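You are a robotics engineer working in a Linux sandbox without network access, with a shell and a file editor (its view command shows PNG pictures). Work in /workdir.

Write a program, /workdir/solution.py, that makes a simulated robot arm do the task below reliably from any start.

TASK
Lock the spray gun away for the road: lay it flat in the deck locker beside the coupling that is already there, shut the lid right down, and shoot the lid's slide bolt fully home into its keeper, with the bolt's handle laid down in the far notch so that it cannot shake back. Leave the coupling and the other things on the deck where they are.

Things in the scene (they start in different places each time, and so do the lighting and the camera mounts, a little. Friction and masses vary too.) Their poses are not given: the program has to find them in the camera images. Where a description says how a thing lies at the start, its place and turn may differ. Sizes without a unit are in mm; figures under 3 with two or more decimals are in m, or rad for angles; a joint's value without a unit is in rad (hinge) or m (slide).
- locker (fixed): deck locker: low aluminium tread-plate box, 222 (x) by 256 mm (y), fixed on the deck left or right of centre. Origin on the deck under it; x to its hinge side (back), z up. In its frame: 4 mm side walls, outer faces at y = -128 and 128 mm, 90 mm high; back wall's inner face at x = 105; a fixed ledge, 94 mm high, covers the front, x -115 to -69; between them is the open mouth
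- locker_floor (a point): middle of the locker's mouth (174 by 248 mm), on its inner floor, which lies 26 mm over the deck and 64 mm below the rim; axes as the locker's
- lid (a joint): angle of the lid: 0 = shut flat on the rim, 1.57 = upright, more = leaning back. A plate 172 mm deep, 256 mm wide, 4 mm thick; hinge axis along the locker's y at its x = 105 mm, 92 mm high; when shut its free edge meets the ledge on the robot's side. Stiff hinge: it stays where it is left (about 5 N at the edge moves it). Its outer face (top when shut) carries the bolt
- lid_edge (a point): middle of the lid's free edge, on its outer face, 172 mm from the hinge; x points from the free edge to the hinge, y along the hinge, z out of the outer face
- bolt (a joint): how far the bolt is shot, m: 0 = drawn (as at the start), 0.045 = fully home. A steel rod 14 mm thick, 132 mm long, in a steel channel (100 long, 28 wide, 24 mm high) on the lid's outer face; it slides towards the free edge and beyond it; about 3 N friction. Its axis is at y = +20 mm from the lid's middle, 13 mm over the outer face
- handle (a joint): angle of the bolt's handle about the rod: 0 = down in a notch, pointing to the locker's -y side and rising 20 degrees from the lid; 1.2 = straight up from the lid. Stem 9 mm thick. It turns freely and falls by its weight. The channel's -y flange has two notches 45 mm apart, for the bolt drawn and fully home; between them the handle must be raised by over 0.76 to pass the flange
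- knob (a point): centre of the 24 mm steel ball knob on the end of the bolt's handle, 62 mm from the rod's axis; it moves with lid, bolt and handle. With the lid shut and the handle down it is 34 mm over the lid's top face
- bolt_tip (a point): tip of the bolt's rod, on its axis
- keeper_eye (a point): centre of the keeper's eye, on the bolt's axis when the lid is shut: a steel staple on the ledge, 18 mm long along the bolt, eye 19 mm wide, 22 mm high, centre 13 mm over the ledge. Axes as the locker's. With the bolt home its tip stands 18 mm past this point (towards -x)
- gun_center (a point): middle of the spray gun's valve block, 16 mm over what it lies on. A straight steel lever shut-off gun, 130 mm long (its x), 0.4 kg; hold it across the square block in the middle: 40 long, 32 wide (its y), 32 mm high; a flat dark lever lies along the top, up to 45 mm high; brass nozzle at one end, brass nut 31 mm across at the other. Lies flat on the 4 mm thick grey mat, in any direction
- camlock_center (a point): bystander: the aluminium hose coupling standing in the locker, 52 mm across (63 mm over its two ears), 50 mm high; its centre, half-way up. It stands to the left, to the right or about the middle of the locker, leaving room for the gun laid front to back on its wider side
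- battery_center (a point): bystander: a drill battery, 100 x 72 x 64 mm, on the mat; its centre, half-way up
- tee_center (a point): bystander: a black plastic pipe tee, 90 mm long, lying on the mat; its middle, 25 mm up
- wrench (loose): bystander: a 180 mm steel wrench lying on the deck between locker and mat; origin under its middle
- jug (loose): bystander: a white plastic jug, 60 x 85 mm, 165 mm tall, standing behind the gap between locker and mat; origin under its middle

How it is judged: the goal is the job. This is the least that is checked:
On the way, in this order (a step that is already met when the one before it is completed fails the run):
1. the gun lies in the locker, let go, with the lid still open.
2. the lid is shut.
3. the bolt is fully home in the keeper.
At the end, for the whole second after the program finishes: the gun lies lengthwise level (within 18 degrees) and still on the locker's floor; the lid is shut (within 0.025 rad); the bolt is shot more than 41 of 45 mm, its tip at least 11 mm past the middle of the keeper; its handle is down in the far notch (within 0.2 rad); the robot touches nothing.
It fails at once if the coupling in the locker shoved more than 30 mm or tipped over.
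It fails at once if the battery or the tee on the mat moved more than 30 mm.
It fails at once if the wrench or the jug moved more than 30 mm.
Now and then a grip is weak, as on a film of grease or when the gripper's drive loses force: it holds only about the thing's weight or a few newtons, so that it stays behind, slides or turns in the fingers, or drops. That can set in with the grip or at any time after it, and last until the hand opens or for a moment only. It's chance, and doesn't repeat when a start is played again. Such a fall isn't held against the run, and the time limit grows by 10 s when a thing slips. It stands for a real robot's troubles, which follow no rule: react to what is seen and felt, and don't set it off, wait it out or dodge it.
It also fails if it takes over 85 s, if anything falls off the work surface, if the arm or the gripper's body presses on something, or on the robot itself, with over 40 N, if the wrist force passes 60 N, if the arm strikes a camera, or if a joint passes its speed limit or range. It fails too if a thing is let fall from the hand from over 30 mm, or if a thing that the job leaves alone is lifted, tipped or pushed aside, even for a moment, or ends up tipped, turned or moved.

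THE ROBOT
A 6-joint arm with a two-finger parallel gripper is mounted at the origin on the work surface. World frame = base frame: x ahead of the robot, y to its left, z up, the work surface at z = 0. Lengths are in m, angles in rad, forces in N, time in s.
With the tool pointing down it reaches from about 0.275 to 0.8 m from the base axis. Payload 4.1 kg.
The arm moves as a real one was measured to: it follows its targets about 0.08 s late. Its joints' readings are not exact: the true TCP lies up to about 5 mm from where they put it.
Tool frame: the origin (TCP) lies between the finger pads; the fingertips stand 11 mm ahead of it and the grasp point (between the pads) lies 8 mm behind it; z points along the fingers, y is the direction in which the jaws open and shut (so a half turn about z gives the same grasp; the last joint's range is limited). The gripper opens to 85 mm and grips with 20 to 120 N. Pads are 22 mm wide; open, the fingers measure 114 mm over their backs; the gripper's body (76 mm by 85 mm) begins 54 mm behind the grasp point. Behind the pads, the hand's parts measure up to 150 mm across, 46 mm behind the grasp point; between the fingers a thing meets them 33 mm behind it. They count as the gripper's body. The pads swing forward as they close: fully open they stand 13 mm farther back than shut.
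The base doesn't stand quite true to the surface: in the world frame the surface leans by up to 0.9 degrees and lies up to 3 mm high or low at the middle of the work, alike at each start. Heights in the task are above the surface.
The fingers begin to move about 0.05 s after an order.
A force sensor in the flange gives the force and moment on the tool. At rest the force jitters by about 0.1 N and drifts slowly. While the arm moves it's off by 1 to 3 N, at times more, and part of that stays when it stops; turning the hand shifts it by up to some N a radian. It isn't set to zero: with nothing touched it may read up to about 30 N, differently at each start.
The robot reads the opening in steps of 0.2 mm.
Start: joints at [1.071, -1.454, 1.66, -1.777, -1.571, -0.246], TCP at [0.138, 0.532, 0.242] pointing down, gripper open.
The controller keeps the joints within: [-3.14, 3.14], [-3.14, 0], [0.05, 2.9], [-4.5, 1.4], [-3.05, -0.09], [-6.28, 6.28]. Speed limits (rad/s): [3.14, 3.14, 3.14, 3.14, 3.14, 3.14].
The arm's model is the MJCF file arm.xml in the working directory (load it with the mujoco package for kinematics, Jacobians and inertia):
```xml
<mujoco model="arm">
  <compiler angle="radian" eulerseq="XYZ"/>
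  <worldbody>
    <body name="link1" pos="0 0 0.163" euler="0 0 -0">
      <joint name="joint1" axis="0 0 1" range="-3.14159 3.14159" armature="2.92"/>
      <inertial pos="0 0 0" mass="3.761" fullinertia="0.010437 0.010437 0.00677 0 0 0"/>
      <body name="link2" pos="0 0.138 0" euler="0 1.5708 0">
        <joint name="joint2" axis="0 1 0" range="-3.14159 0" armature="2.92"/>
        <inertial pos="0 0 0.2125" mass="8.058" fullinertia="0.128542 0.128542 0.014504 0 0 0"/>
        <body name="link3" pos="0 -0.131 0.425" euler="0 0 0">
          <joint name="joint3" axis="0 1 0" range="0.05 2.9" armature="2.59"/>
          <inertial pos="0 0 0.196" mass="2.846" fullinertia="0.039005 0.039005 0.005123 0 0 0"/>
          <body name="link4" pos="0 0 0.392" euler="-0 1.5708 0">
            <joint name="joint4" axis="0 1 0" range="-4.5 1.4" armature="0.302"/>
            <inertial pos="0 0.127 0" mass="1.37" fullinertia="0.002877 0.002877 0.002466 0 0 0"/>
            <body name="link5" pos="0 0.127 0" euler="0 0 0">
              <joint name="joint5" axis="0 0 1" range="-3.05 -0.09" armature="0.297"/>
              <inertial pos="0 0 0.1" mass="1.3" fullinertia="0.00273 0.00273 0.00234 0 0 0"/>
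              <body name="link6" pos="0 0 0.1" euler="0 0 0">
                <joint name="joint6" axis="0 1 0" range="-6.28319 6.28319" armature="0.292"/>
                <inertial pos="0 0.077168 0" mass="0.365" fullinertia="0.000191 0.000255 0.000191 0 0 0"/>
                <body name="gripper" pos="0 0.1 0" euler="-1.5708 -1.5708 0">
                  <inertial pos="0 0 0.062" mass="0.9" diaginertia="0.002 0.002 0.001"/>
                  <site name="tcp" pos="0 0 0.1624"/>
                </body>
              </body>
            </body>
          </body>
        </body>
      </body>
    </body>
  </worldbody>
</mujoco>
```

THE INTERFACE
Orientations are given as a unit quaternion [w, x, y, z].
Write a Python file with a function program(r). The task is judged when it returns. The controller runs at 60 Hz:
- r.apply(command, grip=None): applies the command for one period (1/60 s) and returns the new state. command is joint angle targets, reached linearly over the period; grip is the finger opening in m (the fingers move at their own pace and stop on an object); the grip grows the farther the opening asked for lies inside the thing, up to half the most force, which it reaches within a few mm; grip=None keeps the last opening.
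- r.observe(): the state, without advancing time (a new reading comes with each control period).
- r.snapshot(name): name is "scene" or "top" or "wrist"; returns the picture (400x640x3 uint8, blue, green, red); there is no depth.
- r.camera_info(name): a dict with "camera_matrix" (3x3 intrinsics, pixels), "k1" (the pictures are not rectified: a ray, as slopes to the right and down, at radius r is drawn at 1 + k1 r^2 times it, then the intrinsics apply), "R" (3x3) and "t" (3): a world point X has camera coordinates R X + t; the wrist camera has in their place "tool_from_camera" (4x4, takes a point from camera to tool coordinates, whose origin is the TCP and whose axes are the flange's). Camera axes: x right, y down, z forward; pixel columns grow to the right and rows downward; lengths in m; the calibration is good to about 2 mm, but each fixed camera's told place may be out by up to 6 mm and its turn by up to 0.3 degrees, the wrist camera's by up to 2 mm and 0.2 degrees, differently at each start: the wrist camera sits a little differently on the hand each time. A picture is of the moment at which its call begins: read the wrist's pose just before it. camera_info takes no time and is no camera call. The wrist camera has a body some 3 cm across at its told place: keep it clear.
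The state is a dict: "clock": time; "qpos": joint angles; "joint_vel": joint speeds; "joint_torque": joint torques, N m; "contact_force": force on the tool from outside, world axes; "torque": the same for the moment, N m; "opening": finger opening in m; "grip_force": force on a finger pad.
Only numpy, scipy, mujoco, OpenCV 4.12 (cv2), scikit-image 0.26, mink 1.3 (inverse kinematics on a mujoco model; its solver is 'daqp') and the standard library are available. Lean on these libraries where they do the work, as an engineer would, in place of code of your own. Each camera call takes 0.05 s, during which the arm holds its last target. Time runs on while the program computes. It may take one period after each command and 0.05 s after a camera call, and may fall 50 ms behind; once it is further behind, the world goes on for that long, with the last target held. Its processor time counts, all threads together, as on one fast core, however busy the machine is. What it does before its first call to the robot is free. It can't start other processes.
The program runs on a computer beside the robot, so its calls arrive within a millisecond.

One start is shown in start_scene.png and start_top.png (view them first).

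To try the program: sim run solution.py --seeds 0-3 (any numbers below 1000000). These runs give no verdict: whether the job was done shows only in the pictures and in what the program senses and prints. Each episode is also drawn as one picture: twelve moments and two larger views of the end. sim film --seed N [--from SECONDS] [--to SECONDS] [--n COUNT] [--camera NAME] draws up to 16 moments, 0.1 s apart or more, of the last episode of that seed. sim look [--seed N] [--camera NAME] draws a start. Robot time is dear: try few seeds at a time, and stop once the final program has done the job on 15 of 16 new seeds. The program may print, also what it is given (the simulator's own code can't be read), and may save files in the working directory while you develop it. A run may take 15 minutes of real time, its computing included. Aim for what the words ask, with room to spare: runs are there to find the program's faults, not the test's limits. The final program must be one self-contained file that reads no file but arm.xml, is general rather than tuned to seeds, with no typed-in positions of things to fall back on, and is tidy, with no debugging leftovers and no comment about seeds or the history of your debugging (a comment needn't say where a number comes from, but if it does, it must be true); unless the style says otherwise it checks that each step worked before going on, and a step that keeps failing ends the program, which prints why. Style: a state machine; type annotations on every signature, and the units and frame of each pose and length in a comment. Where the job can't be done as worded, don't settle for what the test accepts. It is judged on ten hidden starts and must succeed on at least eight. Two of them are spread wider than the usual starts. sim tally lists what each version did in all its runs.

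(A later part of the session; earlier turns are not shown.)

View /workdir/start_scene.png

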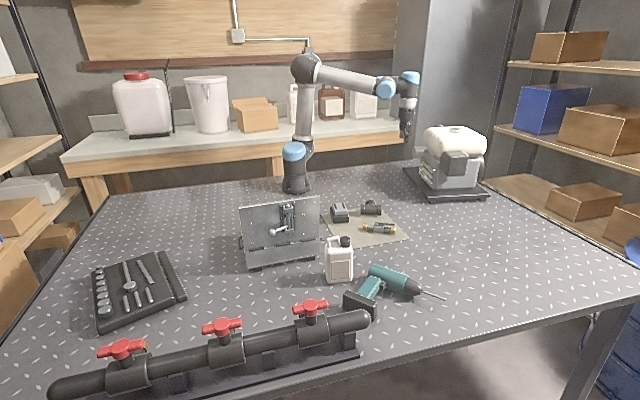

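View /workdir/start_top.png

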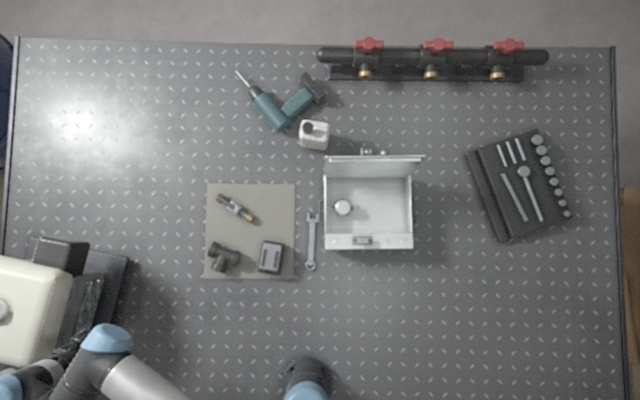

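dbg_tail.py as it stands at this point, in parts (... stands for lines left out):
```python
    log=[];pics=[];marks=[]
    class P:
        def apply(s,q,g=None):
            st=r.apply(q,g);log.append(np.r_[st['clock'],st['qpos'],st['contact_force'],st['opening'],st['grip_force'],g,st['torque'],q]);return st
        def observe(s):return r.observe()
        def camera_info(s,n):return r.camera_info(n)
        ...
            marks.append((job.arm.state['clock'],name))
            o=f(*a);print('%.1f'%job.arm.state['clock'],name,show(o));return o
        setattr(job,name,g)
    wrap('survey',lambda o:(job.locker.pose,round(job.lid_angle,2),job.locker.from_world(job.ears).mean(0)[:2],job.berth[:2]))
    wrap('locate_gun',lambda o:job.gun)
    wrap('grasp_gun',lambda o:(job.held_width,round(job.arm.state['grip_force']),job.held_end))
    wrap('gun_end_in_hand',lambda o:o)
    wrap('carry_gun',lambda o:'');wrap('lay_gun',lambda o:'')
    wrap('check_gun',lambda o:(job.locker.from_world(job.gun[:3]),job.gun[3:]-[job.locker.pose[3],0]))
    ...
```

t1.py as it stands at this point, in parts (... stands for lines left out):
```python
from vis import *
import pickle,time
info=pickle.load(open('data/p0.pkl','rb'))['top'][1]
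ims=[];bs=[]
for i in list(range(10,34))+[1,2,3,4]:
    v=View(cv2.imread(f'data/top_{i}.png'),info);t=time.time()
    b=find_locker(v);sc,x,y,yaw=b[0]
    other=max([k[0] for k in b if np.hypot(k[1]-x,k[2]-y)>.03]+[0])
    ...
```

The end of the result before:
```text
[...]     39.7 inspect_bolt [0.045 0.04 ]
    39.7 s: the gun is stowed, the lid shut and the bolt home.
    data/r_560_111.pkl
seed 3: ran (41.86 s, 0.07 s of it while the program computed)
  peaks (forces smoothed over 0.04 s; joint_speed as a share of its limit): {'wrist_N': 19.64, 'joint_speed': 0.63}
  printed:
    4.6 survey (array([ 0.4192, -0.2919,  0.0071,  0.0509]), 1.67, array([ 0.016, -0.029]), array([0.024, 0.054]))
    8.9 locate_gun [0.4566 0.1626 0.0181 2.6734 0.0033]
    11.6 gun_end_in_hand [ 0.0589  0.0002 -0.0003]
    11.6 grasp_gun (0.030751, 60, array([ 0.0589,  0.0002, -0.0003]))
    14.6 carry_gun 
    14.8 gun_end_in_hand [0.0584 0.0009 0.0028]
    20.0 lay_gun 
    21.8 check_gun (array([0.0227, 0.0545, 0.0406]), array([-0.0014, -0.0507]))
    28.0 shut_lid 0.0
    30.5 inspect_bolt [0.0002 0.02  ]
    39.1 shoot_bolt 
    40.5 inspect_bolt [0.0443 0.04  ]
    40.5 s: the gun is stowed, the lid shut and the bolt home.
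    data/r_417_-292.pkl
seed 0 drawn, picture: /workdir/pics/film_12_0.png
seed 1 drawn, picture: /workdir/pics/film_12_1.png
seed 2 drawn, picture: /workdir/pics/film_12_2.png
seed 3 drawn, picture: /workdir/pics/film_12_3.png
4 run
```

View /workdir/pics/film_12_0.png

```bash
cd /workdir; python show.py data/r_442_285.pkl 33.4 40.5 7;python show.py data/r_442_285.pkl 18.5 20.5 6; python show.py data/r_442_285.pkl 27.4 29.2 5;  python show.py data/r_442_285.pkl p 12 50
```

View /workdir/m.png

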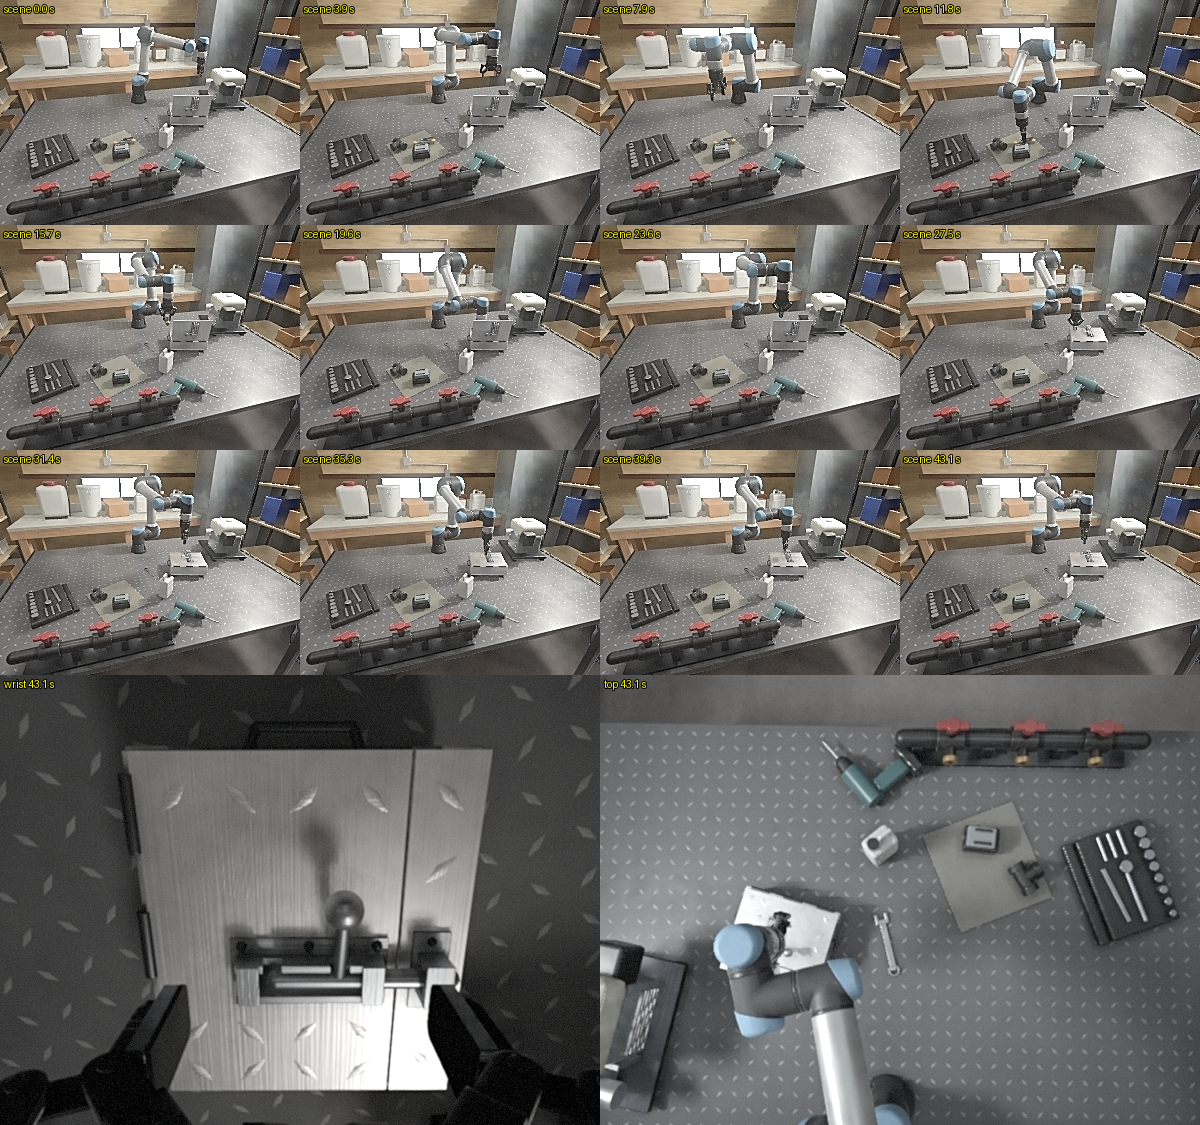

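```text
33.41 [ 20.3 -37.9 126.3] [0. 0. 0.] op 46.0 gf 0.0 cmd 46.0
33.52 [ 20.4 -37.9 126.3] [-0.3  0.1  0.2] op 46.0 gf 0.0 cmd 31.2
33.64 [ 20.3 -37.9 126.3] [-0.2  0.  -0. ] op 30.6 gf 0.0 cmd 28.4
33.76 [ 20.4 -37.9 126.3] [-0.4  0.   0.2] op 27.0 gf 0.0 cmd 25.6
33.88 [ 20.5 -37.9 126.4] [ 2.2 -0.4  0.2] op 24.2 gf 1.2 cmd 22.8
33.99 [ 20.6 -37.9 126.5] [ 1.5 -1.3  2. ] op 22.1 gf 33.5 cmd 20.0
34.11 [ 20.7 -37.9 126.6] [ 0.7 -0.9  2.6] op 21.1 gf 59.4 cmd 18.0
34.23 [ 20.7 -37.9 126.6] [ 1.3 -0.9  2. ] op 21.1 gf 59.3 cmd 18.0
34.34 [ 20.7 -37.9 126.7] [ 1.5 -0.4  1.7] op 21.1 gf 59.2 cmd 18.0
34.46 [ 20.7 -37.9 126.7] [ 1.4 -0.6  1.4] op 21.1 gf 59.2 cmd 18.0
34.58 [ 20.6 -37.4 127.9] [ 1.8 -1.5 -1.3] op 21.1 gf 58.9 cmd 18.0
34.69 [ 20.6 -35.7 131.7] [ 1.8 -2.1 -2.7] op 21.1 gf 58.8 cmd 18.0
34.81 [ 20.5 -33.6 135.6] [ 2.2 -2.5 -4.9] op 21.1 gf 58.8 cmd 18.0
34.92 [ 20.5 -31.2 139.5] [ 2.1 -4.1 -5.2] op 21.1 gf 58.8 cmd 18.0
35.04 [ 20.5 -28.4 143.2] [ 1.9 -5.  -4.3] op 21.1 gf 58.9 cmd 18.0
35.16 [ 20.6 -25.4 146.7] [ 2.1 -6.6 -3.2] op 21.1 gf 59.0 cmd 18.0
35.27 [ 20.7 -22.1 150. ] [ 0.7 -7.6 -1.6] op 21.1 gf 59.1 cmd 18.0
35.39 [ 20.7 -18.5 153. ] [ 1.3 -7.5 -0.9] op 21.1 gf 59.2 cmd 18.0
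35.51 [ 20.8 -14.8 155.8] [ 0.8 -7.9  0.8] op 21.1 gf 59.2 cmd 18.0
35.62 [ 20.8 -10.8 158.4] [ 1.3 -7.5  1.4] op 21.1 gf 59.3 cmd 18.0
35.74 [ 20.9  -6.6 160.6] [ 0.4 -7.9  1.1] op 21.1 gf 59.4 cmd 18.0
35.86 [ 20.9  -2.2 162.5] [ 0.1 -7.4  2.4] op 21.1 gf 59.4 cmd 18.0
35.98 [ 21.    2.2 164. ] [ 1.1 -7.7  3.2] op 21.1 gf 59.5 cmd 18.0
36.09 [ 21.    5.3 165. ] [ 1.3 -6.4  1.9] op 21.1 gf 59.3 cmd 18.0
36.21 [ 20.9   5.6 165.1] [ 2.6 -6.8  1.2] op 21.1 gf 59.3 cmd 18.0
36.33 [ 18.4   5.4 165. ] [ 3.  -6.5  1. ] op 21.1 gf 59.2 cmd 18.0
36.44 [ 13.9   5.3 165. ] [ 2.3 -5.7  0.1] op 21.1 gf 59.2 cmd 18.0
36.56 [  9.2   5.2 165. ] [ 3.4 -5.7  0.1] op 21.1 gf 59.1 cmd 18.0
36.67 [  4.6   5.2 165. ] [ 3.3 -5.5 -0.3] op 21.1 gf 59.1 cmd 18.0
36.79 [ -0.1   5.1 165. ] [ 2.8 -5.1 -0.3] op 21.1 gf 59.1 cmd 18.0
36.91 [ -4.7   5.  165. ] [ 3.5 -5.1 -0.8] op 21.1 gf 59.1 cmd 18.0
37.02 [ -9.4   4.9 165. ] [ 3.4 -4.9 -0.6] op 21.1 gf 59.1 cmd 18.0
37.14 [-14.    4.9 165. ] [ 2.4 -5.4  0. ] op 21.1 gf 59.1 cmd 18.0
37.26 [-16.6   4.8 165. ] [ 2.4 -5.4  0.4] op 21.1 gf 59.1 cmd 18.0
37.38 [-17.    4.7 165. ] [ 3.2 -5.2  0.1] op 21.1 gf 59.1 cmd 18.0
37.49 [-18.    4.6 165. ] [ 2.7 -5.5 -0.5] op 21.1 gf 59.1 cmd 18.0
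37.61 [-19.1   4.5 164.9] [ 2.6 -5.1 -1.1] op 21.1 gf 59.1 cmd 18.0
37.73 [-20.3   4.4 164.9] [ 2.6 -5.  -0.7] op 21.1 gf 59.1 cmd 18.0
37.84 [-21.4   4.3 164.9] [ 2.5 -4.4 -0.8] op 21.1 gf 59.0 cmd 18.0
37.96 [-22.6   4.2 164.9] [ 2.9 -4.3 -1.3] op 21.1 gf 59.0 cmd 18.0
38.08 [-23.7   4.1 164.9] [ 4.5 -3.8 -2.2] op 21.1 gf 58.9 cmd 18.0
38.19 [-24.1   4.  164.9] [11.1 -2.9 -6.6] op 21.1 gf 58.9 cmd 18.0
38.31 [-23.6   3.6 164.7] [ 3.9 -4.1 -1.6] op 21.1 gf 59.4 cmd 18.0
38.42 [-23.6   3.5 164.7] [ 3.1 -3.8 -1. ] op 21.1 gf 59.4 cmd 18.0
38.54 [-23.5   2.8 164.5] [ 2.8 -3.  -1.6] op 21.1 gf 59.4 cmd 18.0
38.66 [-23.6  -0.8 163.3] [ 2.6  0.2 -5.4] op 21.1 gf 59.1 cmd 18.0
38.77 [-23.7  -4.9 161.7] [ 3.6  3.7 -7. ] op 21.1 gf 58.9 cmd 18.0
38.89 [-23.7  -8.9 159.7] [ 2.8  6.1 -6.6] op 21.1 gf 58.9 cmd 18.0
39.01 [-23.7 -12.6 157.4] [ 2.1  8.8 -5.5] op 21.1 gf 59.1 cmd 18.0
39.12 [-23.7 -16.3 154.9] [ 0.7  9.5 -4.1] op 21.1 gf 59.2 cmd 18.0
39.24 [-23.7 -20.  152. ] [-0.1  9.2 -2.6] op 21.1 gf 59.3 cmd 18.0
39.36 [-23.7 -23.4 148.9] [-0.   9.5 -1.5] op 21.1 gf 59.4 cmd 18.0
39.48 [-23.8 -26.5 145.5] [-0.9  9.1 -0.6] op 21.1 gf 59.4 cmd 18.0
39.59 [-23.8 -29.4 141.9] [0.1 8.6 0. ] op 21.1 gf 59.5 cmd 18.0
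39.71 [-23.8 -32.1 138.1] [0.7 8.  0.2] op 21.1 gf 59.5 cmd 18.0
39.83 [-23.9 -34.4 134.2] [-0.6  7.5  0.8] op 21.1 gf 59.6 cmd 18.0
39.94 [-23.9 -36.4 130.1] [0.1 7.9 1. ] op 21.1 gf 59.6 cmd 18.0
40.06 [-23.9 -37.3 128. ] [-0.2  8.2  1.7] op 21.1 gf 59.6 cmd 46.0
40.17 [-24.  -38.1 127.5] [-0.3  0.2  0.4] op 34.3 gf 0.0 cmd 46.0
40.29 [-24.  -38.2 127.5] [-0.6  0.3 -0. ] op 45.9 gf 0.0 cmd 46.0
40.41 [-24.  -38.2 127.5] [-0.6  0.1 -0. ] op 46.0 gf 0.0 cmd 46.0
18.51 [ 15.3 -56.8  79. ] [0. 0. 0.] op 30.8 gf 61.8 cmd 0.0
18.61 [ 15.3 -56.8  74. ] [-0.3  0.3 -0.4] op 30.8 gf 61.8 cmd 0.0
18.71 [ 15.3 -56.8  69. ] [0.3 0.2 0.2] op 30.8 gf 61.8 cmd 0.0
18.81 [ 15.3 -56.8  64.4] [ 0.6  1.  -0.1] op 30.8 gf 61.8 cmd 0.0
18.91 [ 15.2 -56.8  62.3] [ 1.  -0.3 -0.4] op 30.8 gf 61.8 cmd 0.0
19.01 [ 15.3 -56.8  62. ] [ 0.6 -0.4 -0.3] op 30.8 gf 61.5 cmd 0.0
19.11 [ 15.4 -56.8  61.3] [ 0.3 -0.3 -2.3] op 30.4 gf 64.3 cmd 0.0
19.21 [ 15.3 -56.8  60. ] [0.1 0.1 0. ] op 30.4 gf 66.9 cmd 0.0
19.31 [ 15.3 -56.8  58.7] [-0.1 -0.2 -0.3] op 30.4 gf 66.9 cmd 0.0
19.41 [ 15.3 -56.8  57.4] [ 0.1 -0.2 -0.3] op 30.4 gf 66.9 cmd 0.0
19.51 [ 15.3 -56.8  56.1] [ 0.6 -0.2  0.1] op 30.4 gf 66.9 cmd 0.0
19.61 [ 15.3 -56.8  54.8] [ 0.5  0.6 -0.3] op 30.4 gf 66.9 cmd 0.0
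19.71 [ 15.3 -56.8  53.5] [ 0.2 -0.1  0.4] op 30.4 gf 66.9 cmd 0.0
19.81 [ 15.4 -56.7  52.3] [-0.1 -0.2  3.6] op 30.4 gf 67.4 cmd 0.0
19.91 [ 15.7 -56.6  52. ] [ 0.6 -0.1  5.7] op 30.4 gf 67.8 cmd 39.4
20.01 [ 15.5 -56.7  52. ] [0.  0.1 3.7] op 39.3 gf 0.0 cmd 39.4
20.11 [ 15.5 -56.7  52. ] [0.5 0.  3.9] op 39.4 gf 0.0 cmd 39.4
20.21 [ 15.5 -56.7  52.1] [0.  0.1 3.5] op 39.4 gf 0.0 cmd 39.4
20.31 [ 15.3 -56.8  54.8] [0.3 0.5 2. ] op 39.4 gf 0.0 cmd 39.4
20.41 [ 15.3 -56.8  64.6] [0.  0.5 2.1] op 39.4 gf 0.0 cmd 39.4
27.41 [-35.9 -89.1 126. ] [0. 0. 0.] op -0.0 gf 0.6 cmd 0.0
27.49 [-38.3 -89.1 119.6] [-0.3  1.  -0.1] op -0.0 gf 0.4 cmd 0.0
27.57 [-39.1 -89.1 116.9] [-0.5  0.6 -0.2] op -0.0 gf 0.4 cmd 0.0
27.66 [-39.2 -89.1 116.5] [-0.5  0.3  0.1] op 0.0 gf 0.5 cmd 0.0
27.74 [-39.3 -89.1 116.2] [-0.4 -0.3  0.1] op 0.0 gf 0.5 cmd 0.0
27.82 [-39.5 -89.1 115.3] [-0.3  0.1  0.1] op 0.0 gf 0.5 cmd 0.0
27.91 [-39.7 -89.1 114.3] [0.3 0.  0.1] op 0.0 gf 0.5 cmd 0.0
27.99 [-40.  -89.1 113.2] [-0.2  0.2  0.1] op 0.0 gf 0.5 cmd 0.0
28.07 [-40.3 -89.1 112.2] [-0.   0.3  0.7] op 0.0 gf 0.5 cmd 0.0
28.16 [-40.6 -89.1 111.1] [ 0.2  0.4 -0.1] op 0.0 gf 0.5 cmd 0.0
28.24 [-40.9 -89.1 110.1] [-0.3  0.1 -0.4] op 0.0 gf 0.5 cmd 0.0
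28.32 [-41.1 -89.1 109.1] [0.  0.3 0.4] op 0.0 gf 0.5 cmd 0.0
28.41 [-41.4 -89.1 108. ] [-0.   0.   0.4] op 0.0 gf 0.5 cmd 0.0
28.49 [-41.5 -89.1 106.9] [ 0.2 -0.  -0.1] op 0.0 gf 0.5 cmd 0.0
28.57 [-41.5 -89.1 105.9] [0.7 0.1 0.1] op 0.0 gf 0.5 cmd 0.0
28.66 [-41.4 -89.  105.3] [-10.8  -5.9  25.3] op 0.0 gf 13.2 cmd 0.0
28.74 [-41.4 -89.1 105.7] [-3.3 -1.3  3.4] op 0.0 gf 2.1 cmd 0.0
28.82 [-41.5 -89.1 106.8] [-1.4 -0.3 -2.3] op 0.0 gf 0.0 cmd 0.0
28.91 [-41.7 -89.2 112.2] [-1.1  0.2 -2.4] op 0.0 gf 0.0 cmd 0.0
28.99 [-41.5 -89.1 122.2] [-0.1  0.6 -0.9] op 0.0 gf 0.0 cmd 0.0
29.07 [-41.3 -89.  131. ] [-0.2  0.1 -0.4] op 0.0 gf 0.0 cmd 0.0
29.16 [-41.2 -88.9 134.9] [-0.2 -0.1 -0.7] op 0.0 gf 0.0 cmd 0.0
```

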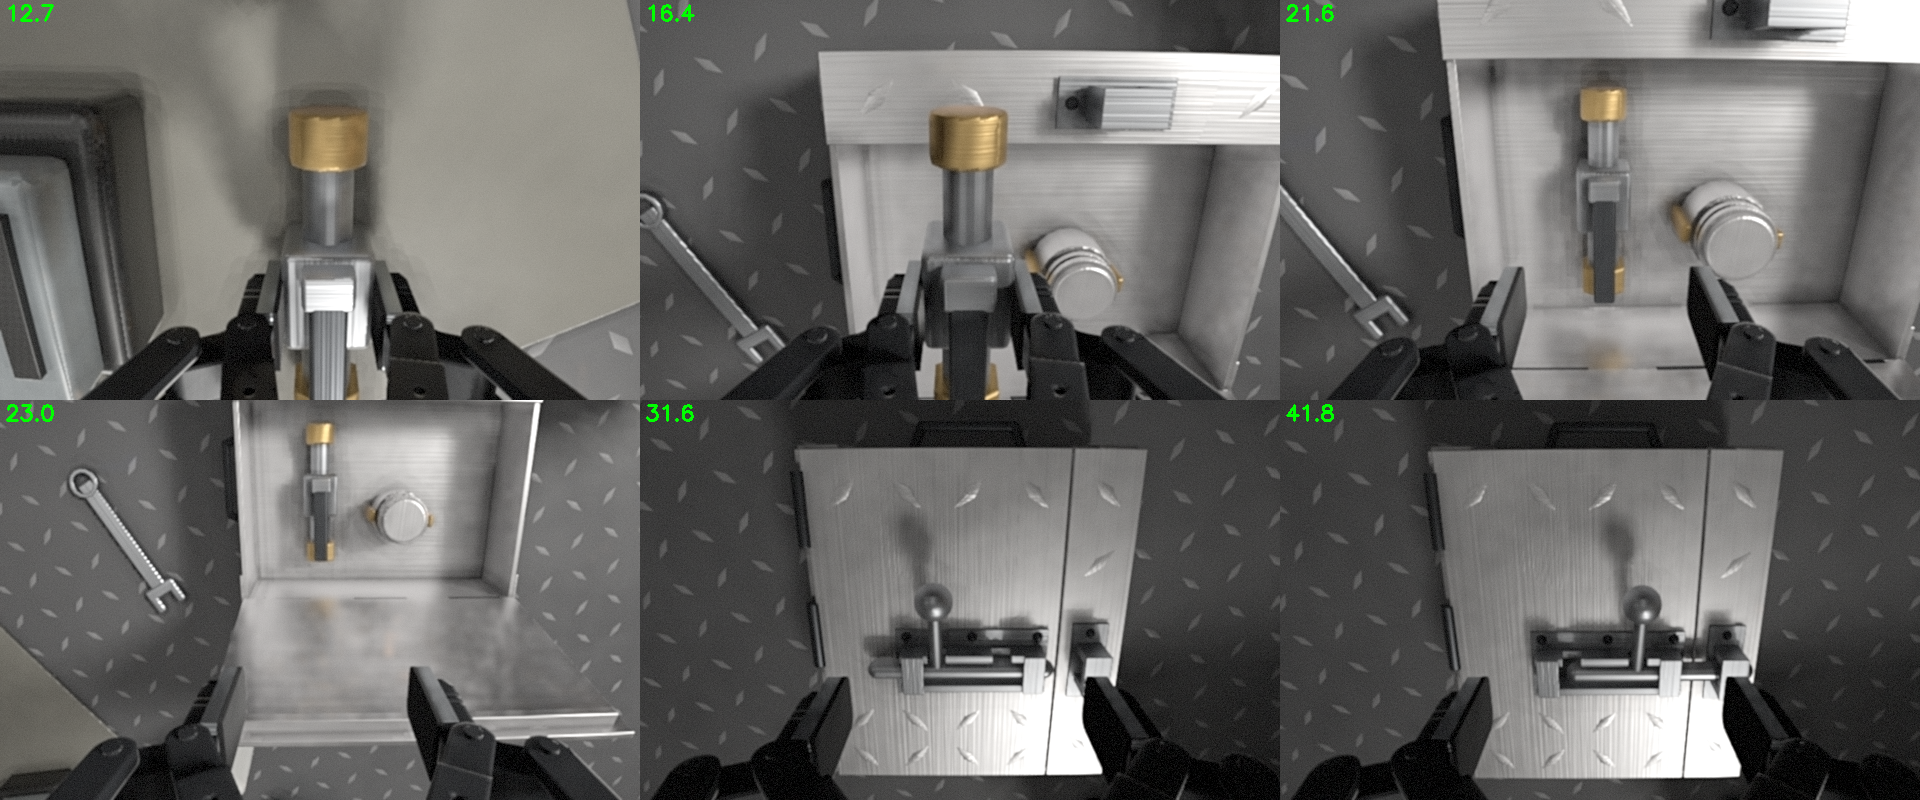

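```bash
cd /workdir; python - <<'E'
s=open('solution.py').read()
def rep(a,b):
    global s
    assert s.count(a)==1,a
    s=s.replace(a,b)
def between(a,b,new):
    global s
    i=s.index(a);j=s.index(b,i);s=s[:i]+new+s[j:]
rep("OPEN, KNOB_GRIP = 0.085, 0.018  # openings ordered\n","""OPEN = 0.085                  # widest opening
GUN_OPEN, KNOB_OPEN = 0.062, 0.046  # openings on the way to a grip
KNOB_GRIP = 0.0212            # a light grip, in which the ball can turn
EMPTY = 0.008                 # at a smaller opening no part of the gun is held
""")
rep("CARRY_Z = 0.22 ","CARRY_Z = 0.24 ")
rep("MAX_FAILURES = 4              # of one step\n","MAX_TRIES = 5                 # of one step\n")
rep('''class StepFailed(Exception):
    """A step's check did not pass; the message says why."""
''','''class State(Enum):
    SURVEY = auto()
    SEARCH_GUN = auto()
    LOCATE_GUN = auto()
    GRASP_GUN = auto()
    CARRY_GUN = auto()
    LAY_GUN = auto()
    CHECK_GUN = auto()
    FREE_HAND = auto()
    MEASURE_LID = auto()
    SHUT_LID = auto()
    INSPECT_BOLT = auto()
    SHOOT_BOLT = auto()
    DONE = auto()


class StepFailed(Exception):
    """A step's check did not pass; resume, if given, replaces the step's usual fallback state."""

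    def __init__(self, reason: str, resume: State | None = None) -> None:
        super().__init__(reason)
        self.resume = resume
''')
rep('''@dataclass
class Locker:''','''def within_reach(poses: Array) -> Array:
    """Hand poses (n, 4) drawn in towards the base where the arm would be stretched straight."""
    # Lengths in m: upper arm and forearm slightly bent, and the wrist's offsets up, out and aside.
    farthest = np.hypot(np.sqrt(0.805 ** 2 - (poses[:, 2] + 0.099) ** 2) + 0.100, 0.134)
    shrink = np.minimum(1, farthest / np.hypot(poses[:, 0], poses[:, 1]))
    return np.c_[poses[:, :2] * shrink[:, None], poses[:, 2:]]


@dataclass
class Locker:''')
rep("corners.T], 1)\n","corners.T], 1)\n        poses = within_reach(poses)\n")
rep("""            self.state = self.robot.apply(joints, self.grip)
        self.pose = np.array(pose)
""","""            self.state = self.robot.apply(joints, self.grip)
        # The sensor's offset turns with the hand, so the zero follows the reading during a turn.
        self.force_zero = self.force_zero + self.force() * min(1.0, 6 * abs(pose[3] - self.pose[3]))
        self.pose = np.array(pose)
""")
between("    def relax(","    def set_fingers",'''    def relax(self, seconds: float) -> None:
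        """Give way to the force on the hand for a time (s)."""
        for _ in range(round(seconds / PERIOD)):
            force = self.force()
            self.step(self.pose + np.append(COMPLIANCE * PERIOD * (force - force.clip(-1, 1)), 0))

''')
s=s[:s.index("# ---------------------------------------------------------------- the job")]+'''# ---------------------------------------------------------------- the job

class Job:
    """The state machine: each step returns the next state, or raises StepFailed."""

    locker: Locker
    ears: Array                # (2, 3) m, world: the coupling's ears
    berth: Array               # m, locker: where the gun's centre is to lie
    gun_hint: Array            # m, world: where to look for the gun
    gun: Array                 # [x, y, z (m, world), yaw, pitch (rad)] of the gun where it lies
    grasp: Array               # hand pose in which the gun was gripped
    gripped_end: Blob          # the gun's end under the wrist camera, as it looked then
    lid_angle: float           # rad
    bolt: tuple[float, float]  # shot (m) and handle angle (rad)

    def __init__(self, robot: Any) -> None:
        self.arm = Arm(robot)
        self.park = self.arm.raised(SAFE_Z)  # hand pose out of the top camera's way
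        self.top = self.arm.look("top")
        self.tries: Counter[State] = Counter()

    def run(self) -> None:
        # For each state: its step, and the state to go on from if the step fails.
        steps: dict[State, tuple[Callable[[], State], State]] = {
            State.SURVEY: (self.survey, State.SURVEY),
            State.SEARCH_GUN: (self.search_gun, State.SEARCH_GUN),
            State.LOCATE_GUN: (self.locate_gun, State.SEARCH_GUN),
            State.GRASP_GUN: (self.grasp_gun, State.FREE_HAND),
            State.CARRY_GUN: (self.carry_gun, State.FREE_HAND),
            State.LAY_GUN: (self.lay_gun, State.FREE_HAND),
            State.CHECK_GUN: (self.check_gun, State.LOCATE_GUN),
            State.FREE_HAND: (self.free_hand, State.FREE_HAND),
            State.MEASURE_LID: (self.measure_lid, State.MEASURE_LID),
            State.SHUT_LID: (self.shut_lid, State.SHUT_LID),
            State.INSPECT_BOLT: (self.inspect_bolt, State.INSPECT_BOLT),
            State.SHOOT_BOLT: (self.shoot_bolt, State.INSPECT_BOLT),
        }
        state, trouble = State.SURVEY, ""
        while state is not State.DONE:
            if self.tries[state] >= MAX_TRIES:
                print(f"Giving up after {MAX_TRIES} tries of {state.name}. Last: {trouble}")
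                return
            self.tries[state] += 1
            step, fallback = steps[state]
            try:
                state = step()
            except StepFailed as failure:
                trouble = f"{state.name} failed: {failure}"
                print(f"{self.arm.state['clock']:.1f} s: {trouble}")
                state = failure.resume or fallback
        print(f"{self.arm.state['clock']:.1f} s: the gun is stowed, the lid shut and the bolt home.")

    def top_view(self, state: State) -> View:
        """The top camera's picture: that of the start for a state's first try, else a new one."""
        if self.tries[state] > 1:
            self.arm.travel(self.park)
            self.top = self.arm.look("top")
        return self.top

    def survey(self) -> State:
        """Measure the locker and the coupling, and choose the gun's berth."""
        arm = self.arm
        rough = spot_locker(self.top_view(State.SURVEY))
        arm.travel(rough.hand([-0.02, 0, SAFE_Z]))
        front = arm.look()
        self.locker = fit_locker(front, rough, shut=False, reaches=(22, 12, 6, 3))
        arm.move(self.locker.hand([0.07, 0, SAFE_Z]))
        ears = find_ears([front, arm.look()], self.locker)
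        self.ears = self.locker.to_world(ears)
        coupling_x, coupling_y, _ = ears.mean(0)
        farthest = INNER_Y - WALL_ROOM
        y = -np.copysign(1, coupling_y) * min((COUPLING_ROOM - abs(coupling_y) + farthest) / 2, farthest)
        # Standing off the coupling lengthwise too leaves the fingers more room.
        middle = (MOUTH_X + HINGE_X) / 2
        self.berth = np.array([middle - np.copysign(0.006, coupling_x - middle), y, FLOOR_Z + GUN_AXIS_HEIGHT])
        return State.SEARCH_GUN

    def search_gun(self) -> State:
        """Find brass within reach in the top camera's picture; later tries take the patches in turn."""
        top = self.top_view(State.SEARCH_GUN)
        blobs = brass_blobs(top, float(top.scale(self.locker.pose[:3])), self.ears)
        points = [top.at_height(blob.pixel, MAT_Z + GUN_AXIS_HEIGHT) for blob in blobs]
        points = [point for point in points if point[0] > 0.2 and REACH[0] < np.hypot(*point[:2]) < REACH[1]]
        if not points:
            raise StepFailed("the top camera shows no gun within reach")
        self.gun_hint = points[max(0, self.tries[State.SEARCH_GUN] - 2) % len(points)]
        return State.LOCATE_GUN

    def grasp_yaw(self, gun: Array) -> float:
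        """Hand yaw (rad, world) along the gun that keeps the wrist camera from the lid and the jug."""
        wanted = self.locker.pose[3] - np.pi
        if not self.locker.covers(gun[:3]):
            wanted = -np.pi - np.copysign(0.6, self.locker.from_world(gun[:3])[1])
        return float(gun[3] + np.pi * np.round((wanted - gun[3]) / np.pi))

    def locate_gun(self) -> State:
        """Look over the hinted place, then measure the gun from two heights in line with it."""
        arm, locker = self.arm, self.locker
        arm.grip = GUN_OPEN
        arm.travel(np.array([*self.gun_hint[:2], SAFE_Z, -np.pi]))
        spotted = spot_gun(arm.look(), locker, self.ears)
        yaw = self.grasp_yaw(spotted)
        arm.move(np.array([*(spotted[:3] - 0.04 * heading(yaw))[:2], SAFE_Z, yaw]))
        high = arm.look()
        rough = fit_gun([high], spotted, self.ears)
        x, y, z = locker.from_world(rough[:3])
        if locker.covers(rough[:3]):
            x = min(x, 0.0)  # clear of the lid
        station = np.append(locker.to_world([x, y, max(z, spotted[2] - locker.pose[2]) + 0.11]), self.grasp_yaw(rough))
        arm.move(np.array([*station[:2], SAFE_Z - 0.02, station[3]]), station)
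        self.gun = fit_gun([high, arm.look()], rough, self.ears)
        self.gun_hint = self.gun[:3]
        return State.MEASURE_LID if self.gun_is_stowed() else State.GRASP_GUN

    def gun_is_stowed(self) -> bool:
        """Whether both ends of the gun, as last measured, lie on the locker's floor."""
        ends = gun_ends(self.gun)
        heights = self.locker.from_world(ends)[:, 2] - FLOOR_Z - GUN_AXIS_HEIGHT
        return all(self.locker.covers(end) for end in ends) and heights.max() < 0.020 and abs(self.gun[4]) < 0.22

    def held_end(self) -> tuple[View, Blob | None]:
        """A wrist picture and in it the end of the held gun that lies under the camera."""
        view = self.arm.look()
        blobs = brass_blobs(view, float(view.scale(transform(self.arm.tool(), [GUN_END, 0, 0]))))
        blobs = [blob for blob in blobs if abs(blob.pixel[0] - view.matrix[0, 2]) < 50 and blob.width > 35]
        return view, min(blobs, key=lambda blob: blob.pixel[1], default=None)

    def gun_slip(self) -> tuple[float, float]:
        """How far (m) the gun has slid towards the camera's side, and its end risen or sunk, since gripped."""
        view, end = self.held_end()
        if end is None:
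            return 0.0, GUN_END
        tool, eye = self.arm.tool(), view.world_from_camera[:3, 3]
        centre = tool[:3, 3] - [0, 0, GUN_GRASP_RISE]
        before, now = (view.at_height(blob.pixel, centre[2]) for blob in (self.gripped_end, end))
        # The end's apparent width gives its distance from the camera.
        now = eye + (now - eye) * self.gripped_end.width * view.scale(now) / (end.width * view.scale(before))
        return float(np.linalg.norm(now - centre) - np.linalg.norm(before - centre)), float(abs(now[2] - before[2]))

    def watch_gun(self) -> None:
        """Fail as soon as the fingers close on nothing."""
        if self.arm.state["opening"] < EMPTY:
            self.gun_hint = self.arm.tool()[:3, 3]
            raise StepFailed("the gun slipped out of the fingers")

    def grasp_gun(self) -> State:
        """Grip the gun across its block, and see that it comes along when lifted."""
        arm = self.arm
        self.grasp = np.append(self.gun[:3] + [0, 0, GUN_GRASP_RISE], self.grasp_yaw(self.gun))
        arm.move(self.grasp + [0, 0, 0.10, 0], self.grasp + [0, 0, 0.045, 0], speed=0.2)
        arm.zero_force()
        arm.move(self.grasp, speed=0.045, limit=8)
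        arm.set_fingers(0.0)
        width = arm.state["opening"]
        _, end = self.held_end()
        if end is None or not 0.027 < width < 0.050:
            raise StepFailed(f"the fingers, {1000 * width:.0f} mm apart, do not hold the gun by its block")
        self.gripped_end = end
        arm.move(self.grasp + [0, 0, 0.025, 0], speed=0.08, watch=self.watch_gun)
        slide, sag = self.gun_slip()
        if abs(slide) > 0.008 or sag > 0.012 or arm.state["opening"] < 0.027:
            raise StepFailed("the gun slid or turned in the fingers as it was lifted")
        return State.CARRY_GUN

    def carry_gun(self) -> State:
        """Bring the gun over its berth, passing in front of the open lid."""
        arm, locker = self.arm, self.locker
        x, y, _ = locker.from_world(arm.pose[:3])
        entry_x, entry_z = -0.03, 0.20           # m, locker: clear of the lid and over the keeper
        aside = np.copysign(OUTER_Y + 0.10, y)   # m, locker: clear of the lid's side
        if locker.covers(arm.pose[:3]):
            route = [arm.raised(entry_z - 0.04)]
        else:
            route = [arm.raised(CARRY_Z)]
            if x > 0 and abs(y) < abs(aside):
                route.append(np.append(locker.to_world([x, aside, CARRY_Z]), arm.pose[3]))
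            if x > 0:
                route.append(locker.hand([entry_x, aside, CARRY_Z - 0.02]))
        arm.move(*route, locker.hand([entry_x, self.berth[1], entry_z]), speed=0.3, watch=self.watch_gun)
        return State.LAY_GUN

    def set_down(self, goal: Array, early: float) -> None:
        """Lower the gun towards a hand pose until it is borne, up to early (m) above it, and let go."""
        arm = self.arm
        arm.zero_force()
        careful = np.append(goal[:2], [min(goal[2] + early, arm.pose[2]), goal[3]])
        if not arm.follow([careful], 0.05, 8, watch=self.watch_gun):
            arm.follow([goal - [0, 0, 0.008, 0]], TOUCH_SPEED, 7, watch=self.watch_gun)
        width = arm.state["opening"]
        if arm.pose[2] > goal[2] + 0.010 and width > 0.027:
            # The gun hangs askew: in a loosened grip it levels as the hand goes on down.
            arm.set_fingers(width + 0.001)
            arm.follow([goal + [0, 0, 0.004, 0]], 0.02, 15)
        arm.set_fingers(width + 0.009)

    def lay_gun(self) -> State:
        """Lay the gun in its berth, allowing for any slip on the way, and rise."""
        arm, locker = self.arm, self.locker
        self.gun_hint = locker.to_world(self.berth)
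        slide, sag = self.gun_slip()
        goal = locker.hand(self.berth + [np.clip(slide, -0.02, 0.02), 0, GUN_GRASP_RISE])
        early = 0.008 + sag + GUN_END * abs(np.sin(self.gun[4]))
        arm.move(goal + [0, 0, 0.125, 0], goal + [0, 0, max(0.065, early), 0], speed=0.15, watch=self.watch_gun)
        self.set_down(goal, early)
        arm.move(goal + [0, 0, 0.04, 0], goal + [0, 0, 0.10, 0], speed=0.15)
        return State.CHECK_GUN

    def check_gun(self) -> State:
        """See from two heights that the gun lies flat on the locker's floor."""
        arm, locker = self.arm, self.locker
        arm.set_fingers(GUN_OPEN)
        low = arm.look()
        arm.move(*(locker.hand([x, self.berth[1], z]) for x, z in ((-0.01, 0.20), (-0.01, SAFE_Z), (0.05, SAFE_Z))))
        expected = np.array([*locker.to_world(self.berth), locker.pose[3], 0.0])
        self.gun = fit_gun([arm.look(), low], expected, self.ears)
        if not self.gun_is_stowed():
            raise StepFailed("the gun does not lie flat on the locker's floor")
        return State.MEASURE_LID

    def free_hand(self) -> State:
        """Put a gun that is still held back where it was taken from, and draw the hand clear."""
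        arm = self.arm
        arm.wait(0.3)
        if arm.grip < EMPTY < arm.state["opening"]:
            if np.linalg.norm(arm.pose[:2] - self.grasp[:2]) > 0.005:
                arm.travel(self.grasp + [0, 0, 0.08, 0])
            self.gun_hint = self.grasp[:3]
            self.set_down(self.grasp, 0.03)
        arm.move(arm.raised(max(arm.pose[2], 0.15)), speed=0.15, limit=40)
        return State.LOCATE_GUN

    def measure_lid(self) -> State:
        """See from above how far the lid stands open."""
        self.arm.grip = 0.0
        x = 0.10 + 0.02 * (self.tries[State.MEASURE_LID] - 1)
        self.arm.travel(self.locker.hand([x, 0, SAFE_Z + 0.02]))
        self.lid_angle = find_lid_angle(self.arm.look(), self.locker)
        return State.SHUT_LID

    def shut_lid(self) -> State:
        """Push the lid over with the closed fingertips and press it down on the rim."""
        arm, locker = self.arm, self.locker
        radius = LID_DEPTH - 0.022  # m from the hinge, where the fingertips push
        y = min((0.08, -0.09), key=lambda side: np.hypot(*locker.to_world([HINGE_X, side, 0])[:2]))

        def pushing(angle: float) -> Array:
            """Hand pose whose fingers touch the lid's outer face at a lid angle (rad)."""
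            # The pad's front edge does the pushing, or its flank where the lid leans back.
            back = 0.011 * min(1, 3 * angle) + 0.022 * max(0, angle - np.pi / 2)
            return locker.hand(lid_point(angle, radius, y) + [back, 0, FINGERTIP])

        arm.grip = 0.0
        start = self.lid_angle + 0.13
        arm.travel(pushing(start) + [0, 0, 0.045, 0])
        arm.move(pushing(start), speed=0.1, limit=12)
        arm.zero_force()
        blocked = arm.follow([pushing(angle) for angle in np.linspace(start, 0.06, 40)], 0.11, 22)
        pressed = not blocked and arm.follow([pushing(0.0), pushing(0.0) - [0, 0, 0.008, 0]], TOUCH_SPEED, 16)
        x, _, z = locker.from_world(arm.tool()[:3, 3]) - [0, 0, FINGERTIP]
        self.lid_angle = max(0.0, float(np.arctan2(z - TOP_Z, HINGE_X - x)))
        away = np.sin(self.lid_angle) * heading(locker.pose[3]) + [0, 0, 1]
        arm.move(arm.pose + np.append(0.03 * away, 0), speed=0.15, limit=40)
        if not pressed or self.lid_angle > 0.025:
            raise StepFailed(f"the lid stopped at {self.lid_angle:.3f} rad")
        return State.INSPECT_BOLT

    def inspect_bolt(self) -> State:
        """Measure the shut locker and its bolt with the hand turned as it will grip the knob."""
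        arm = self.arm
        misses = max(0, self.tries[State.INSPECT_BOLT] - self.tries[State.SHOOT_BOLT] - 1)
        station = self.locker.hand([0, -0.04 + 0.012 * misses, 0.23], -np.pi / 2)
        arm.move(arm.raised(station[2] - 0.02), station)
        arm.set_fingers(OPEN)
        view = arm.look()
        self.locker = fit_locker(view, self.locker, shut=True, reaches=(12, 6, 3))
        self.bolt = shot, angle = find_bolt(view, self.locker)
        if shot > THROW - 0.003 and angle < 0.18:
            return State.DONE
        if self.tries[State.SHOOT_BOLT]:
            raise StepFailed(f"the bolt is shot {1000 * shot:.0f} mm with its handle at {angle:.2f} rad",
                             resume=State.SHOOT_BOLT)
        return State.SHOOT_BOLT

    def watch_knob(self) -> None:
        """Fail as soon as the fingers have closed to their order and feel nothing."""
        if self.arm.state["opening"] < KNOB_GRIP + 0.0005 and self.arm.state["grip_force"] < 1:
            raise StepFailed("the knob is not in the fingers")

    def swing_handle(self, start: float, end: float) -> bool:
        """Turn the gripped handle between two angles (rad); return True if something stopped it."""
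        arc = self.locker.to_world(handle_point(0, np.linspace(start, end, 12)))
        waypoints = self.arm.pose + np.c_[arc - arc[0], np.zeros(len(arc))]
        return self.arm.follow(list(waypoints), 0.04, 18, yielding=True, watch=self.watch_knob)

    def shoot_bolt(self) -> State:
        """Grip the knob with the jaws along the rod, raise it, slide the bolt home and lay it down."""
        arm = self.arm
        shot, angle = self.bolt
        grasp = self.locker.hand(handle_point(shot, angle) - [0, 0, 0.003], -np.pi / 2)
        forward = np.append(-heading(self.locker.pose[3]), 0)
        arm.grip = KNOB_OPEN
        try:
            arm.move(grasp + [0, 0, 0.06, 0], grasp + [0, 0, 0.032, 0], speed=0.25)
            arm.move(grasp, speed=0.05, limit=10)
            arm.zero_force()
            for opening in np.linspace(0.032, KNOB_GRIP, 30):
                arm.grip = opening
                arm.relax(PERIOD)
            arm.relax(0.3)
            if self.swing_handle(angle, HANDLE_RAISED):
                raise StepFailed("the handle will not rise")
            home = arm.pose + (THROW - shot) * forward
            blocked = THROW - shot > 0.006 and arm.follow([home - 0.006 * forward], 0.04, 14,
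                                                          yielding=True, watch=self.watch_knob)
            if not blocked:
                arm.follow([arm.pose + 0.012 * forward], 0.01, 12, yielding=True, watch=self.watch_knob)
            short = (home - arm.pose) @ forward
            if short > 0.004:
                raise StepFailed(f"the bolt stopped {1000 * short:.0f} mm short of home", resume=State.SHUT_LID)
            arm.relax(0.2)
            if self.swing_handle(HANDLE_RAISED, 0.06):
                raise StepFailed("the handle will not go down into the notch")
        finally:
            arm.set_fingers(KNOB_OPEN)
            arm.move(arm.pose + [0, 0, 0.03, 0], speed=0.2)
        return State.INSPECT_BOLT


def program(r: Any) -> None:
    Job(r).run()
'''
open('solution.py','w').write(s)
t=open('dbg_tail.py').read()
t=t.replace("round(job.lid_angle,2),","").replace("(job.held_width,round(job.arm.state['grip_force']),job.held_end)","(job.arm.state['opening'],round(job.arm.state['grip_force']))").replace("wrap('gun_end_in_hand',lambda o:o)","wrap('gun_slip',lambda o:np.array(o));wrap('measure_lid',lambda o:round(job.lid_angle,2));wrap('free_hand',lambda o:'')")
t=t.replace("st=r.apply(q,g);","g=inject(r.observe()['clock'],g,marks);st=r.apply(q,g);")
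t+='''
def inject(t,g,marks): return g
'''
open('dbg_tail.py','w').write(t)
E
for s in $(seq 34 99); do f=$(sim look --seed $s --camera top | awk '{print $2}'); cp $f data/top_$s.png; done
cat > t1.py <<'E'
from solution import *
import pickle,time
info=pickle.load(open('data/p0.pkl','rb'))['top'][1]
ims=[]
for i in list(range(10,100)):
    v=View(cv2.imread(f'data/top_{i}.png'),info,None)
    L=spot_locker(v)
    im=v.image.copy()
    cv2.polylines(im,[np.int32(v.project(L.to_world([[105e-3,.128,.09],[-.115,.128,.094],[-.115,-.128,.094],[.105,-.128,.09]])))],False,(0,0,255))
    B=[b for b in brass_blobs(v,330) if (p:=v.at_height(b.pixel,.02))[0]>.2 and .26<np.hypot(*p[:2])<.86]
    w=v.brass()
    if not B:print(i,'none')
    else:
        u,vv=np.int32(B[0].pixel);pk=w[vv-3:vv+4,u-3:u+4].max()
        if pk<.3 or len(B)>2:print(i,pk,[b.area for b in B])
        cv2.circle(im,(int(u),int(vv)),8,(0,255,0),2)
    ims.append(cv2.resize(im[100:320,120:500],None,fx=.55,fy=.55,interpolation=cv2.INTER_AREA))
cv2.imwrite('m.png',np.vstack([np.hstack(ims[i:i+9]) for i in range(0,90,9)]))
E
python t1.py
```

View /workdir/m.png

```text
10 0.2612261 [44.5]
11 0.2645998 [39.5]
12 0.27139908 [49.0, 20.0]
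13 0.2543179 [40.5]
14 0.2761712 [51.0, 24.0]
15 0.24971238 [39.0, 38.0]
16 0.2623317 [48.5]
17 0.25813818 [46.0, 34.0]
18 0.27384052 [32.0]
19 0.2541863 [43.0]
20 0.26163486 [41.5]
21 0.24040447 [38.5]
22 0.2646942 [46.0, 30.0]
23 0.290199 [44.0]
24 0.2458552 [32.5]
25 0.23917356 [32.5]
26 0.25322703 [43.0]
27 0.26276296 [42.0]
28 0.257617 [37.5]
29 0.2588439 [36.0, 21.5]
30 0.2785198 [54.0, 26.0]
31 0.2657852 [46.0]
32 0.27080947 [46.5]
33 0.27276042 [45.0]
34 0.24222383 [29.0]
35 0.24250545 [37.5]
36 0.27086622 [42.0]
37 0.26656002 [34.0]
38 0.25493062 [41.0]
39 0.2567837 [31.5, 26.0]
40 0.2533834 [38.5]
41 0.26992744 [44.5]
42 0.24090181 [33.5]
43 0.26882413 [45.5, 15.0]
44 0.26299766 [38.5, 26.0]
45 0.27785742 [56.5, 16.5]
46 0.2632318 [43.0]
47 0.2699423 [51.5, 37.5]
48 0.28681058 [47.5, 8.5]
49 0.2461141 [41.0]
50 0.26195088 [38.5]
51 0.25206712 [23.0]
52 0.25988278 [48.5]
53 0.29643407 [50.5, 22.0]
54 0.23950462 [18.0]
55 0.27294916 [56.0]
56 0.26727983 [52.5]
57 0.25017282 [51.0, 47.0]
58 0.26403075 [42.0, 24.0]
59 0.24366345 [31.5]
60 0.24237 [27.5]
61 0.2683806 [51.0, 20.0]
62 0.25499478 [36.5]
63 0.25980097 [46.5]
64 0.25523221 [35.0]
65 0.2889999 [52.5, 20.0]
66 0.27205476 [40.0]
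67 0.27456853 [49.0]
68 0.25783956 [45.0]
69 0.28735444 [52.5, 27.5]
70 0.24157688 [33.0]
71 0.2155676 [21.5]
72 0.24626295 [29.0]
73 0.26187125 [39.0]
74 0.2615953 [35.0, 13.0]
75 0.24962695 [39.5, 20.0]
76 0.2756356 [51.5, 39.0]
77 0.23690997 [25.0, 24.0]
78 0.26118195 [31.5, 27.0]
79 0.2515491 [37.0]
80 0.26960132 [36.0]
81 0.23800832 [28.0]
82 0.25932017 [25.0]
83 0.23190768 [22.5]
84 0.27014023 [42.5, 40.0]
85 0.23622802 [36.0]
86 0.23720558 [33.0]
87 0.28427696 [51.0, 13.5]
88 0.2663788 [47.0]
89 0.26296476 [44.5]
90 0.26652554 [46.0]
91 0.2745842 [57.5, 42.5]
92 0.24518235 [36.5]
93 0.24298272 [38.0]
94 0.29016024 [49.0]
95 0.2625938 [34.5, 18.0]
96 0.25112095 [50.5]
97 0.24366 [35.0]
98 0.23598616 [37.0]
99 0.24177538 [44.5, 18.5]
```

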